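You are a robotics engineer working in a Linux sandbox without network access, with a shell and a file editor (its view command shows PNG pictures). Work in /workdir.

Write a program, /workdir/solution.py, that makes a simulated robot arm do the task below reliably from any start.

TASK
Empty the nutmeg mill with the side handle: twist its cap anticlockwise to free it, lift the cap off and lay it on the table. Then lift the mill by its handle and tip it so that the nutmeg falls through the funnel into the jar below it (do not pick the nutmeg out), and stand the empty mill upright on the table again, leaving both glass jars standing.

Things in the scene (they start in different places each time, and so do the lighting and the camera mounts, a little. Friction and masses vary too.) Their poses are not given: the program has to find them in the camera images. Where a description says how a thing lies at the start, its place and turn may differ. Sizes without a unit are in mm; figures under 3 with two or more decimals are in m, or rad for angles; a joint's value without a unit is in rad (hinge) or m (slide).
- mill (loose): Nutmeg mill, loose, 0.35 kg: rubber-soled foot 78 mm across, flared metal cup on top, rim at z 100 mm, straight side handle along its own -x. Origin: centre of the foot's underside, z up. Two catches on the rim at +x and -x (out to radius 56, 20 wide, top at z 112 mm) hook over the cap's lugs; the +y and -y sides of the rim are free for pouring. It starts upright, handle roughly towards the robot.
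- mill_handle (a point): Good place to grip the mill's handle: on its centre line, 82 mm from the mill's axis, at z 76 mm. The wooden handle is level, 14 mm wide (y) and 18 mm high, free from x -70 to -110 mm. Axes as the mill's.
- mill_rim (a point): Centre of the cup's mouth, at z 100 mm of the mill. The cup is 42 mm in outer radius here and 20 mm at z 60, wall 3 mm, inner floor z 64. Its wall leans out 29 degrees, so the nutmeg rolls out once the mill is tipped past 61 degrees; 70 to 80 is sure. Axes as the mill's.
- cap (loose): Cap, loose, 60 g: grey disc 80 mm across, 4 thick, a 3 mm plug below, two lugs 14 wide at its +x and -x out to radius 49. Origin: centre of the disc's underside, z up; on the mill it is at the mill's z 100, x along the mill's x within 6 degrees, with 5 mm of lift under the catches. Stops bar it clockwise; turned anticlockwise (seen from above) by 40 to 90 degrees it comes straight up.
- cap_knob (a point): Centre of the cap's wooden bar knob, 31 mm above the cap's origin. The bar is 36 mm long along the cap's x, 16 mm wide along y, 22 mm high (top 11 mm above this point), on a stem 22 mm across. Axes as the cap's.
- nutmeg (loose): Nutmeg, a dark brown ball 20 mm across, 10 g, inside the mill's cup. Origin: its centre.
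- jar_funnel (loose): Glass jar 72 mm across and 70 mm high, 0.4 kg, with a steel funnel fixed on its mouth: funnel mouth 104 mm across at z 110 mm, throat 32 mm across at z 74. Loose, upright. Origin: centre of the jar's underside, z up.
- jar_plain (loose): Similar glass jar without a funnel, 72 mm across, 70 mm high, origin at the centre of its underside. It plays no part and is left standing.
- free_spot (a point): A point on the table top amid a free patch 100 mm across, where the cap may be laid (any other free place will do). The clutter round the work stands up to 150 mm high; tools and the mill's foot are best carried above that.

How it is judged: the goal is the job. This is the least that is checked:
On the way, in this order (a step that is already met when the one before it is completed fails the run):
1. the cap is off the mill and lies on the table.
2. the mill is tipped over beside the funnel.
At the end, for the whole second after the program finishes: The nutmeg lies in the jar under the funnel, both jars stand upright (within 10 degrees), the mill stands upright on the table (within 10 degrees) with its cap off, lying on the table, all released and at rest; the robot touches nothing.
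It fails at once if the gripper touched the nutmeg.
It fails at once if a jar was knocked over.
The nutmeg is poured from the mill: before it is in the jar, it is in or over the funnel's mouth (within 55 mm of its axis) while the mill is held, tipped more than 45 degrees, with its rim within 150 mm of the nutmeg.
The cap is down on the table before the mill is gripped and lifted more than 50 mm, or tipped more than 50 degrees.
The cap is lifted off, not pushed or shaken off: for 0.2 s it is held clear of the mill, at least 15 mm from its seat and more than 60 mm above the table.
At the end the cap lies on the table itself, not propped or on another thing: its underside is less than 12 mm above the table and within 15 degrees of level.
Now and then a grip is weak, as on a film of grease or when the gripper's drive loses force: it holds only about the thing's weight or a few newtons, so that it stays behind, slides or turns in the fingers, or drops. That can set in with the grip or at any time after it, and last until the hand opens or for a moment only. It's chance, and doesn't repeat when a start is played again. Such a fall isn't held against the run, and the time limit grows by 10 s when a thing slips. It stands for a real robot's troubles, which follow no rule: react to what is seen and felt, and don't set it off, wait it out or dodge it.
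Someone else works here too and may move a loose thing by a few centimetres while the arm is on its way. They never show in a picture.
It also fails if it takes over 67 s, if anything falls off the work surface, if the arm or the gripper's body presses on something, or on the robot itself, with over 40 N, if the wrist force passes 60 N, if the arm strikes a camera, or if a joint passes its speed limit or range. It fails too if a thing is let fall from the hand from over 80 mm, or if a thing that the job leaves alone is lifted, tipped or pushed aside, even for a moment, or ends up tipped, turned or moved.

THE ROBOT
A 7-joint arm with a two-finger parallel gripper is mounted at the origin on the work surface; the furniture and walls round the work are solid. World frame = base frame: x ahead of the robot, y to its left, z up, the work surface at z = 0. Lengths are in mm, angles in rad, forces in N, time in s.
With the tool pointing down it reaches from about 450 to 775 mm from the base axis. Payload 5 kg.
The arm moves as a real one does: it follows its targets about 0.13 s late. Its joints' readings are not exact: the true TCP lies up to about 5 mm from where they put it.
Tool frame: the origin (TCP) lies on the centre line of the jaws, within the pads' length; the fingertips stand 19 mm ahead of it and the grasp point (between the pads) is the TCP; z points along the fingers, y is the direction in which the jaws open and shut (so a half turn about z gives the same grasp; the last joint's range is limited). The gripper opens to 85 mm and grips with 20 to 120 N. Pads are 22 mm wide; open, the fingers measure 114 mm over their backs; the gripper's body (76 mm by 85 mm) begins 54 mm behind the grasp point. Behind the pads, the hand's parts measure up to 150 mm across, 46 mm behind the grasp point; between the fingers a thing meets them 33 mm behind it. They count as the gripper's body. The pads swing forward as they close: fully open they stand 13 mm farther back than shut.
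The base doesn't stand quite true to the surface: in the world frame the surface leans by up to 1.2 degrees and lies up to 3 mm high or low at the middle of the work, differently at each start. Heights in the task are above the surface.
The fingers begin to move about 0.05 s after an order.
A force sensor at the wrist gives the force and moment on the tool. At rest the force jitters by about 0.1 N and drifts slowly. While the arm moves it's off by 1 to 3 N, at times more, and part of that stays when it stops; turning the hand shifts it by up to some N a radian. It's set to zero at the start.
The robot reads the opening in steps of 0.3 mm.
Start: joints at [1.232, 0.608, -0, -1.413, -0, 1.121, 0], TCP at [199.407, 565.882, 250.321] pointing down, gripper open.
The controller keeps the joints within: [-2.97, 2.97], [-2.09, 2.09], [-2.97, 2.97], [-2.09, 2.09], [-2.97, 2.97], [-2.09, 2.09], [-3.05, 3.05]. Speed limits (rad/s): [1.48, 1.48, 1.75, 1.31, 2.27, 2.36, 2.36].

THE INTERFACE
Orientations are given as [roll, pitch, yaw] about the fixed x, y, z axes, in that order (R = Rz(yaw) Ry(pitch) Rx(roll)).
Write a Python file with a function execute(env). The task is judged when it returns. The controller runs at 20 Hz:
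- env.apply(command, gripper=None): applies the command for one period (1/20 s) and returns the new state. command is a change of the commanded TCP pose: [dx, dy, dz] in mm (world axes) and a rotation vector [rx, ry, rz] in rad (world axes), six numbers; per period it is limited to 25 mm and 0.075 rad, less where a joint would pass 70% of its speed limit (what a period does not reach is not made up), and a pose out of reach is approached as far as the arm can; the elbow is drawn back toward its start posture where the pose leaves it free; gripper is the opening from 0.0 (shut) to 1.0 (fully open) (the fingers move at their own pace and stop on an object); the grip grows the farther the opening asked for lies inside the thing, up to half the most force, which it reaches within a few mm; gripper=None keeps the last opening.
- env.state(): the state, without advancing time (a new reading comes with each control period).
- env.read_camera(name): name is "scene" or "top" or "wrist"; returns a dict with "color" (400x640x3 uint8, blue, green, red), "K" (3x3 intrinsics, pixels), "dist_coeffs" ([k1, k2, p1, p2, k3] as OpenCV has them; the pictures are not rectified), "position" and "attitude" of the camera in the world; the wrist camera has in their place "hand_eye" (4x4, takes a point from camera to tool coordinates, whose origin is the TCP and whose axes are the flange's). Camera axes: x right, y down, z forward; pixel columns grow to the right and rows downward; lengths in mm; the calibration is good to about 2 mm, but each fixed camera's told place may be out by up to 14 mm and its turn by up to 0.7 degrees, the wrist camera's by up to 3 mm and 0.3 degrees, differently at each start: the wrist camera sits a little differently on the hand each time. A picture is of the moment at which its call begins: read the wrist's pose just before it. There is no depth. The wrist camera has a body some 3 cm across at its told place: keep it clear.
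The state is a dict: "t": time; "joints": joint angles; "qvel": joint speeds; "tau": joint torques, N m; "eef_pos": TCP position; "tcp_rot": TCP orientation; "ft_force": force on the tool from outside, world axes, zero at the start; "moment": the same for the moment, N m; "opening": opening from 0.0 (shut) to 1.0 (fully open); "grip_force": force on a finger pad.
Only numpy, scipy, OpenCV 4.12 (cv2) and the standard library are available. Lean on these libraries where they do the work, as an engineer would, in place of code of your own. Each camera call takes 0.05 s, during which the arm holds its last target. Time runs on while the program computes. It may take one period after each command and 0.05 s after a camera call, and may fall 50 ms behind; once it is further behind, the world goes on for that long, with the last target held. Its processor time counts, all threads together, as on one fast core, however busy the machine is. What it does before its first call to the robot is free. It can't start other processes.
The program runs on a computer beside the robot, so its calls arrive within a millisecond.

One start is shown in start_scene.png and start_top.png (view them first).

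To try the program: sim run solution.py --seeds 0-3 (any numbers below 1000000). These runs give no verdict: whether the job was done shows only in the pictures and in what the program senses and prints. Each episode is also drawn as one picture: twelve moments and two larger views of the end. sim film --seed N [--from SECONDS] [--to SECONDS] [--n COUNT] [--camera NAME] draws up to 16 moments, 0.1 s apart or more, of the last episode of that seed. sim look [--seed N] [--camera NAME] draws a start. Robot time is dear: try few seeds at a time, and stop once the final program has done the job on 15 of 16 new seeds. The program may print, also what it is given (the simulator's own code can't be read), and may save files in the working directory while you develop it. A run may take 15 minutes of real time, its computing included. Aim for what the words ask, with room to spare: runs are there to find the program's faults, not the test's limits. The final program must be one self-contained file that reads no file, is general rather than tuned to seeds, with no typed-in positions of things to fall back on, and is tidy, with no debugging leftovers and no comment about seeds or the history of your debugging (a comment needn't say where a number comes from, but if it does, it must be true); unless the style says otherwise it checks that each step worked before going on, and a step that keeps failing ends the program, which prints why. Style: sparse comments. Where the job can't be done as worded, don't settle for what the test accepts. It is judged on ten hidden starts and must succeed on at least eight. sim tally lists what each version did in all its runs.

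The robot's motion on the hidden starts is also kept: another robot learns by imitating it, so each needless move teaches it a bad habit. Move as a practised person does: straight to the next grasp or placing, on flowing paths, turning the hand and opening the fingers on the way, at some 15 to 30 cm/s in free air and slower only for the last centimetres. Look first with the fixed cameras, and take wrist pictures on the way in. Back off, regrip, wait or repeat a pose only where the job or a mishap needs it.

View /workdir/start_scene.png

View /workdir/start_top.png

```bash
cd /workdir; ls -la; sim --help; sim run --help; sim look --help; sim film --help; nproc; python3 -V
```

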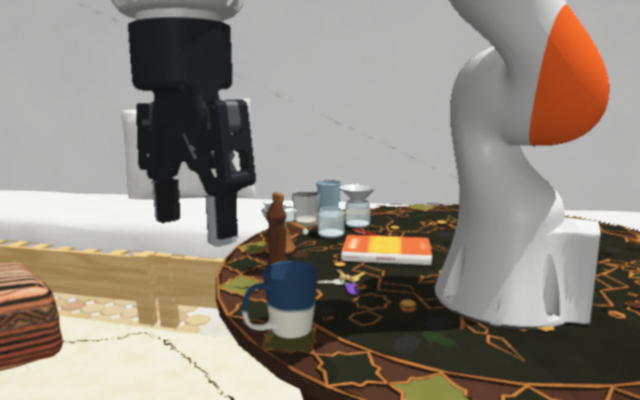

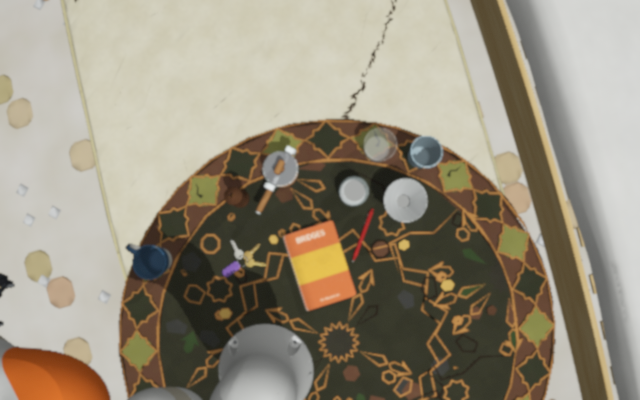

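```text
total 580
drwxr-xr-x  3 agent agent   4096 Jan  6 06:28 .
drwxr-xr-x 23 root  root    4096 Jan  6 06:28 ..
drwxr-xr-x  2 agent agent   4096 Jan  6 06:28 pics
-rw-r--r--  1 agent agent 294493 Jan  1  1970 start_scene.png
-rw-r--r--  1 agent agent 285173 Jan  1  1970 start_top.png
usage: sim [-h] {run,look,film,tally} ...

positional arguments:
  {run,look,film,tally}

options:
  -h, --help            show this help message and exit
usage: sim run [-h] [--seeds SEEDS] [--film] program

positional arguments:
  program

options:
  -h, --help     show this help message and exit
  --seeds SEEDS
  --film
usage: sim look [-h] [--seed SEED] [--camera CAMERA]

options:
  -h, --help       show this help message and exit
  --seed SEED
  --camera CAMERA
usage: sim film [-h] [--seed SEED] [--from START] [--to STOP] [--n N]
                [--camera CAMERA]

options:
  -h, --help       show this help message and exit
  --seed SEED
  --from START
  --to STOP
  --n N
  --camera CAMERA
4
Python 3.13.15
```

```bash
cd /workdir; for s in 0 1 2 3 4 5; do sim look --seed $s --camera top; done; sim look --seed 0 --camera wrist; sim look --seed 0; ls pics; python3 -c "import scipy,numpy,cv2;print(scipy.__version__,numpy.__version__,cv2.__version__)"; python3 -c "import matplotlib"
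```

```text
picture: /workdir/pics/look_1.png
picture: /workdir/pics/look_2.png
picture: /workdir/pics/look_3.png
picture: /workdir/pics/look_4.png
picture: /workdir/pics/look_5.png
picture: /workdir/pics/look_6.png
picture: /workdir/pics/look_7.png
picture: /workdir/pics/look_8.png
look_1.png
look_2.png
look_3.png
look_4.png
look_5.png
look_6.png
look_7.png
look_8.png
1.16.1 2.3.5 4.12.0
Traceback (most recent call last):
  File "<string>", line 1, in <module>
    import matplotlib
ModuleNotFoundError: No module named 'matplotlib'
```

```bash
cd /workdir; python3 -c "
import cv2,numpy as np
im=[cv2.imread(f'pics/look_{i}.png') for i in range(1,9)]
print([i.shape for i in im])
im=[cv2.resize(i,(640,400)) for i in im]
cv2.imwrite('m.png',np.vstack([np.hstack(im[i:i+2]) for i in (0,2,4,6)]))"
```

View /workdir/m.png

```text
[(400, 640, 3), (400, 640, 3), (400, 640, 3), (400, 640, 3), (400, 640, 3), (400, 640, 3), (400, 640, 3), (400, 640, 3)]
```

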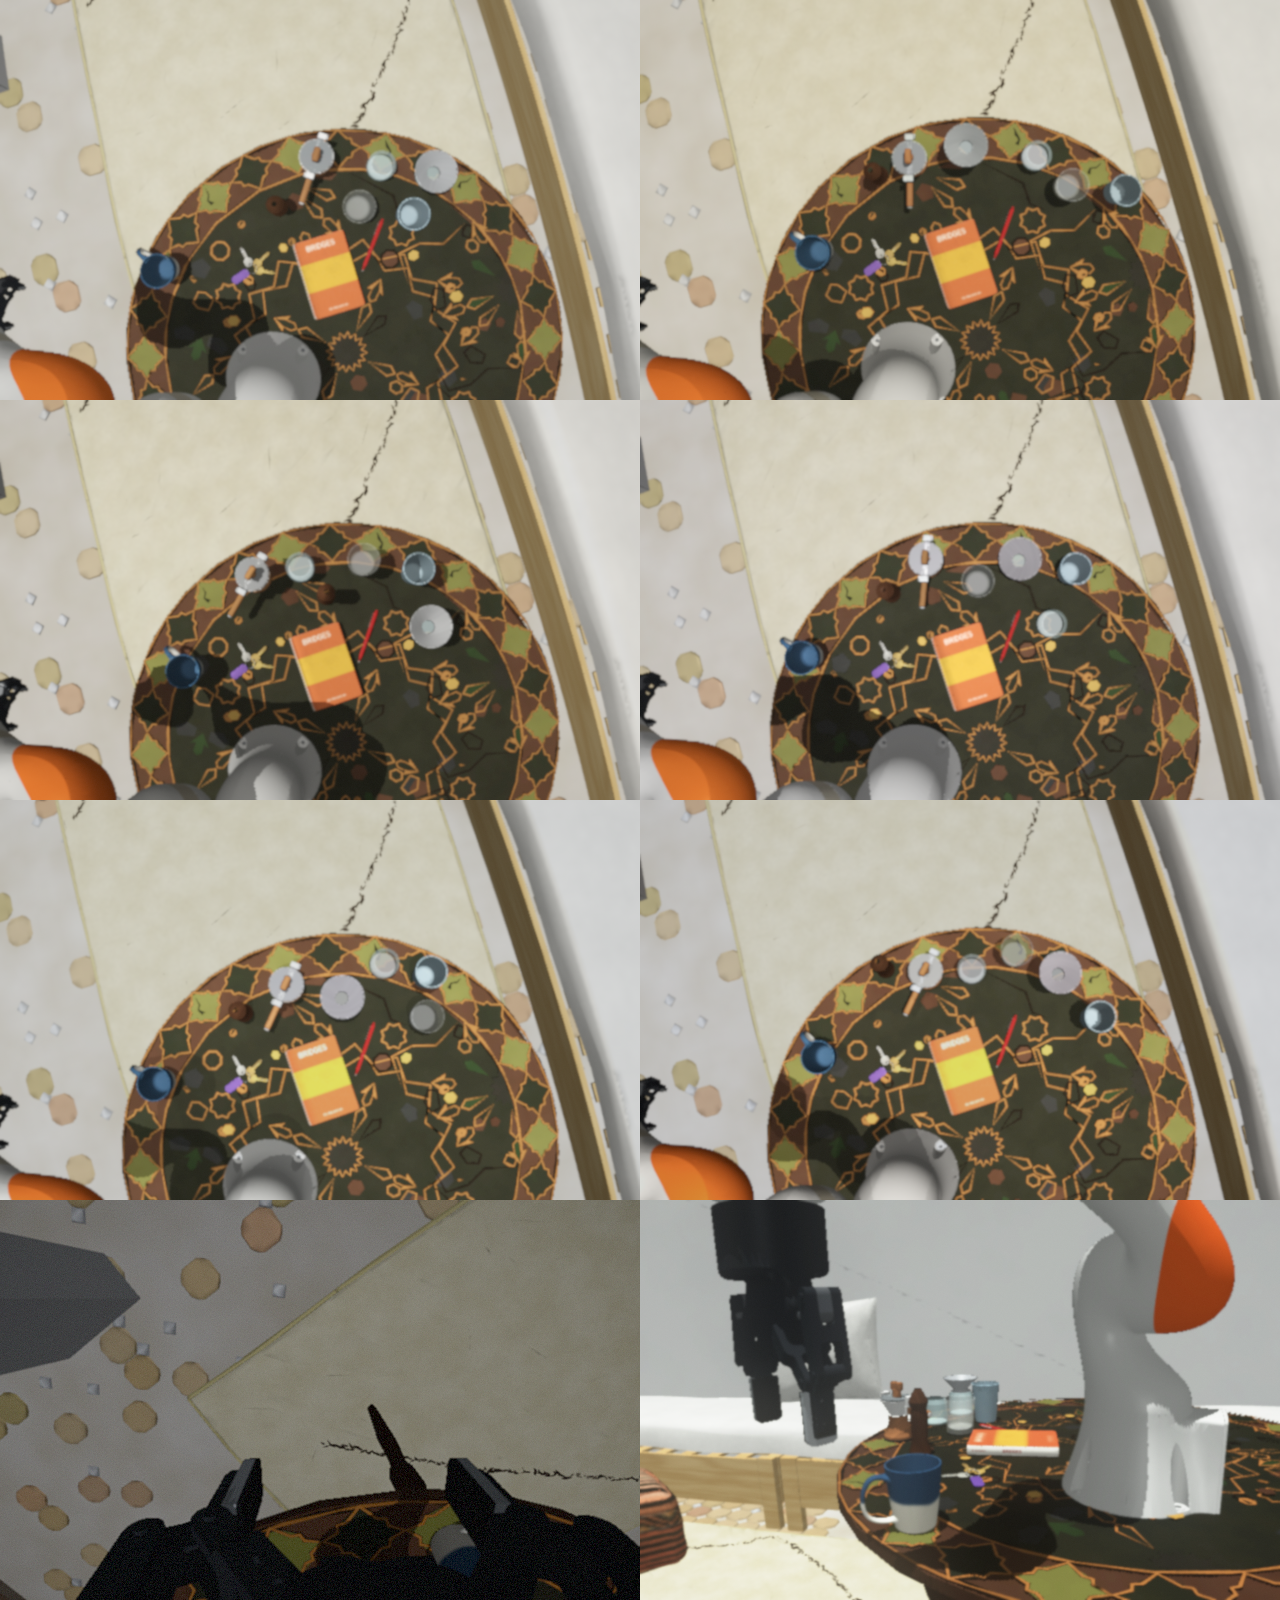

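```bash
cd /workdir; mkdir -p d; cat > probe0.py <<'E'
import numpy as np, pickle, time, os
def execute(env):
    np.set_printoptions(precision=4,suppress=True)
    s=env.state(); print(s)
    D={'s':s}
    for c in ('top','scene','wrist'):
        D[c]=env.read_camera(c); print(c,{k:v for k,v in D[c].items() if k!='color'})
    n=len(os.listdir('/workdir/d'))
    pickle.dump(D,open(f'/workdir/d/start{n}.pkl','wb'))
E
sim run probe0.py --seeds 0-1; ls d; sim tally
```

```text
seed 0: ran (1.45 s)
  peaks (forces smoothed over 0.04 s; joint_speed as a share of its limit): {'wrist_N': 0.02, 'joint_speed': 0.0}
  printed:
    {'t': 0.0, 'joints': array([ 1.232 ,  0.6078,  0.    , -1.4132, -0.    ,  1.1206,  0.    ]), 'qvel': array([-0.0039, -0.0016, -0.0032, -0.0002,  0.0017,  0.006 ,  0.0007]), 'tau': array([ -0.2665, -58.627 ,  -0.6736,  23.676 ,  -0.6512,   0.0423,
             0.0061]), 'eef_pos': array([199.4065, 565.8872, 250.3236]), 'tcp_rot': array([-3.1416, -0.    ,  1.232 ]), 'ft_force': array([0., 0., 0.]), 'moment': array([-0.0026, -0.0017, -0.004 ]), 'grip_force': 0.0, 'opening': 1.001592505854801}
    top {'K': array([[552.2894,   0.    , 322.0126],
           [  0.    , 552.2894, 200.7275],
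           [  0.    ,   0.    ,   1.    ]]), 'dist_coeffs': array([-0.1657,  0.    ,  0.    ,  0.    ,  0.    ]), 'position': array([ 381.6062, -136.4976, 1420.4109]), 'attitude': array([-3.084 ,  0.0102, -1.5738])}
    scene {'K': array([[454.1974,   0.    , 312.6012],
           [  0.    , 454.1974, 198.4379],
           [  0.    ,   0.    ,   1.    ]]), 'dist_coeffs': array([-0.0588,  0.    ,  0.    ,  0.    ,  0.    ]), 'position': array([-59.6573, 795.6619, 342.9482]), 'attitude': array([-1.7972,  0.0281, -2.6859])}
    wrist {'K': array([[313.329 ,   0.    , 322.7853],
           [  0.    , 313.329 , 199.3984],
           [  0.    ,   0.    ,   1.    ]]), 'dist_coeffs': array([-0.0216,  0.    ,  0.    ,  0.    ,  0.    ]), 'hand_eye': array([[  -0.0012,   -0.9568,   -0.2907,   73.2027],
           [   1.    ,   -0.0014,    0.0005,  -13.0493],
           [  -0.0009,   -0.2907,    0.9568, -122.5535],
           [   0.    ,    0.    ,    0.    ,    1.    ]])}
seed 1: ran (1.45 s)
  peaks (forces smoothed over 0.04 s; joint_speed as a share of its limit): {'wrist_N': 0.02, 'joint_speed': 0.0}
  printed:
    {'t': 0.0, 'joints': array([ 1.232 ,  0.6078,  0.    , -1.4132,  0.    ,  1.1206, -0.    ]), 'qvel': array([-0.0033,  0.0001,  0.0042,  0.0034,  0.0023,  0.0029,  0.0018]), 'tau': array([ -0.9183, -58.0245,  -0.9683,  23.9267,  -0.6781,  -0.0025,
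             0.006 ]), 'eef_pos': array([199.4043, 565.8792, 250.3178]), 'tcp_rot': array([-3.1416,  0.    ,  1.232 ]), 'ft_force': array([0., 0., 0.]), 'moment': array([ 0.0039, -0.0089,  0.0026]), 'grip_force': 0.0, 'opening': 1.001592505854801}
    top {'K': array([[552.2894,   0.    , 322.0126],
           [  0.    , 552.2894, 200.7275],
           [  0.    ,   0.    ,   1.    ]]), 'dist_coeffs': array([-0.1657,  0.    ,  0.    ,  0.    ,  0.    ]), 'position': array([ 394.2976, -126.816 , 1407.635 ]), 'attitude': array([-3.124 , -0.0021, -1.5898])}
    scene {'K': array([[454.1974,   0.    , 312.6012],
           [  0.    , 454.1974, 198.4379],
           [  0.    ,   0.    ,   1.    ]]), 'dist_coeffs': array([-0.0588,  0.    ,  0.    ,  0.    ,  0.    ]), 'position': array([-34.7145, 820.5001, 331.458 ]), 'attitude': array([-1.7981, -0.0084, -2.648 ])}
    wrist {'K': array([[313.329 ,   0.    , 322.7853],
           [  0.    , 313.329 , 199.3984],
           [  0.    ,   0.    ,   1.    ]]), 'dist_coeffs': array([-0.0216,  0.    ,  0.    ,  0.    ,  0.    ]), 'hand_eye': array([[  -0.0012,   -0.9568,   -0.2907,   73.203 ],
           [   1.    ,   -0.0014,    0.0005,  -13.0526],
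           [  -0.0009,   -0.2907,    0.9568, -122.552 ],
           [   0.    ,    0.    ,    0.    ,    1.    ]])}
2 run
start0.pkl
start1.pkl
version 1, probe0.py: 2 runs, on seeds 0-1; peak wrist force 0 N, highest fall 0 mm, largest shift of a thing to be left alone 0 mm
The program as it stands hasn't run.
```

```bash
cd /workdir; cat > probe1.py <<'E'
import numpy as np, pickle, time, os
from scipy.spatial.transform import Rotation as Ro
def execute(env):
    s=env.state()
    D={'s':s,'w':[]}
    for c in ('top','scene'):
        D[c]=env.read_camera(c)
    p=s['eef_pos'].copy(); a0=1.232; ap=a0
    N=110
    for i in range(1,N+1):
        u=i/N; u=u*u*(3-2*u)*.5+u*.5
        a=a0+(-0.75-a0)*u; r=600-70*min(1,2*u)
        q=np.array([r*np.cos(a),r*np.sin(a),250-20*min(1,2*u)])
        s=env.apply(np.r_[q-p,0,0,a-ap]); p=q; ap=a
        if i%6==0:
            s=env.state(); D['w'].append((s,env.read_camera('wrist')))
    for i in range(8): s=env.apply(np.zeros(6))
    print(p,s['eef_pos'],s['ft_force'])
    s=env.state(); D['w'].append((s,env.read_camera('wrist')))
    n=len(os.listdir('/workdir/d'))
    pickle.dump(D,open(f'/workdir/d/sweep{n}.pkl','wb'))
E
sim run probe1.py --seeds 0-2; ls d
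cat > v.py <<'E'
import cv2,numpy as np,pickle
def mont(ims,n,fn='m.png',sc=1):
    ims=[cv2.resize(i,None,fx=sc,fy=sc,interpolation=cv2.INTER_AREA if sc<1 else cv2.INTER_CUBIC) for i in ims]
    ims=[i if i.ndim==3 else cv2.cvtColor(i,cv2.COLOR_GRAY2BGR) for i in ims]
    while len(ims)%n: ims.append(ims[0]*0)
    cv2.imwrite(fn,np.vstack([np.hstack(ims[i:i+n]) for i in range(0,len(ims),n)]))
def L(f): return pickle.load(open(f,'rb'))
E
python3 -c "
from v import *
D=L('d/sweep2.pkl'); mont([w['color'] for s,w in D['w'][4:]],3)"
```

View /workdir/m.png

```text
seed 0: ran (8.25 s)
  peaks (forces smoothed over 0.04 s; joint_speed as a share of its limit): {'wrist_N': 2.71, 'joint_speed': 0.26}
  printed:
    [ 387.7951005  -361.26854281  230.        ] [ 387.8162617  -361.25821709  229.99830705] [ 0.30694336 -1.50205559 -0.10728684]
seed 1: ran (8.25 s)
  peaks (forces smoothed over 0.04 s; joint_speed as a share of its limit): {'wrist_N': 2.71, 'joint_speed': 0.26}
  printed:
    [ 387.7951005  -361.26854281  230.        ] [ 387.80715289 -361.25446127  230.00220147] [-1.0806603   0.91550692  0.00483667]
seed 2: ran (8.25 s)
  peaks (forces smoothed over 0.04 s; joint_speed as a share of its limit): {'wrist_N': 2.71, 'joint_speed': 0.26}
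  printed:
    [ 387.7951005  -361.26854281  230.        ] [ 387.82191796 -361.24233361  229.99523595] [-0.04986676 -0.17613219 -0.12266878]
seed 0 drawn, picture: /workdir/pics/film_5_0.png
seed 1 drawn, picture: /workdir/pics/film_5_1.png
seed 2 drawn, picture: /workdir/pics/film_5_2.png
3 run
start0.pkl
start1.pkl
sweep2.pkl
sweep3.pkl
sweep4.pkl
```

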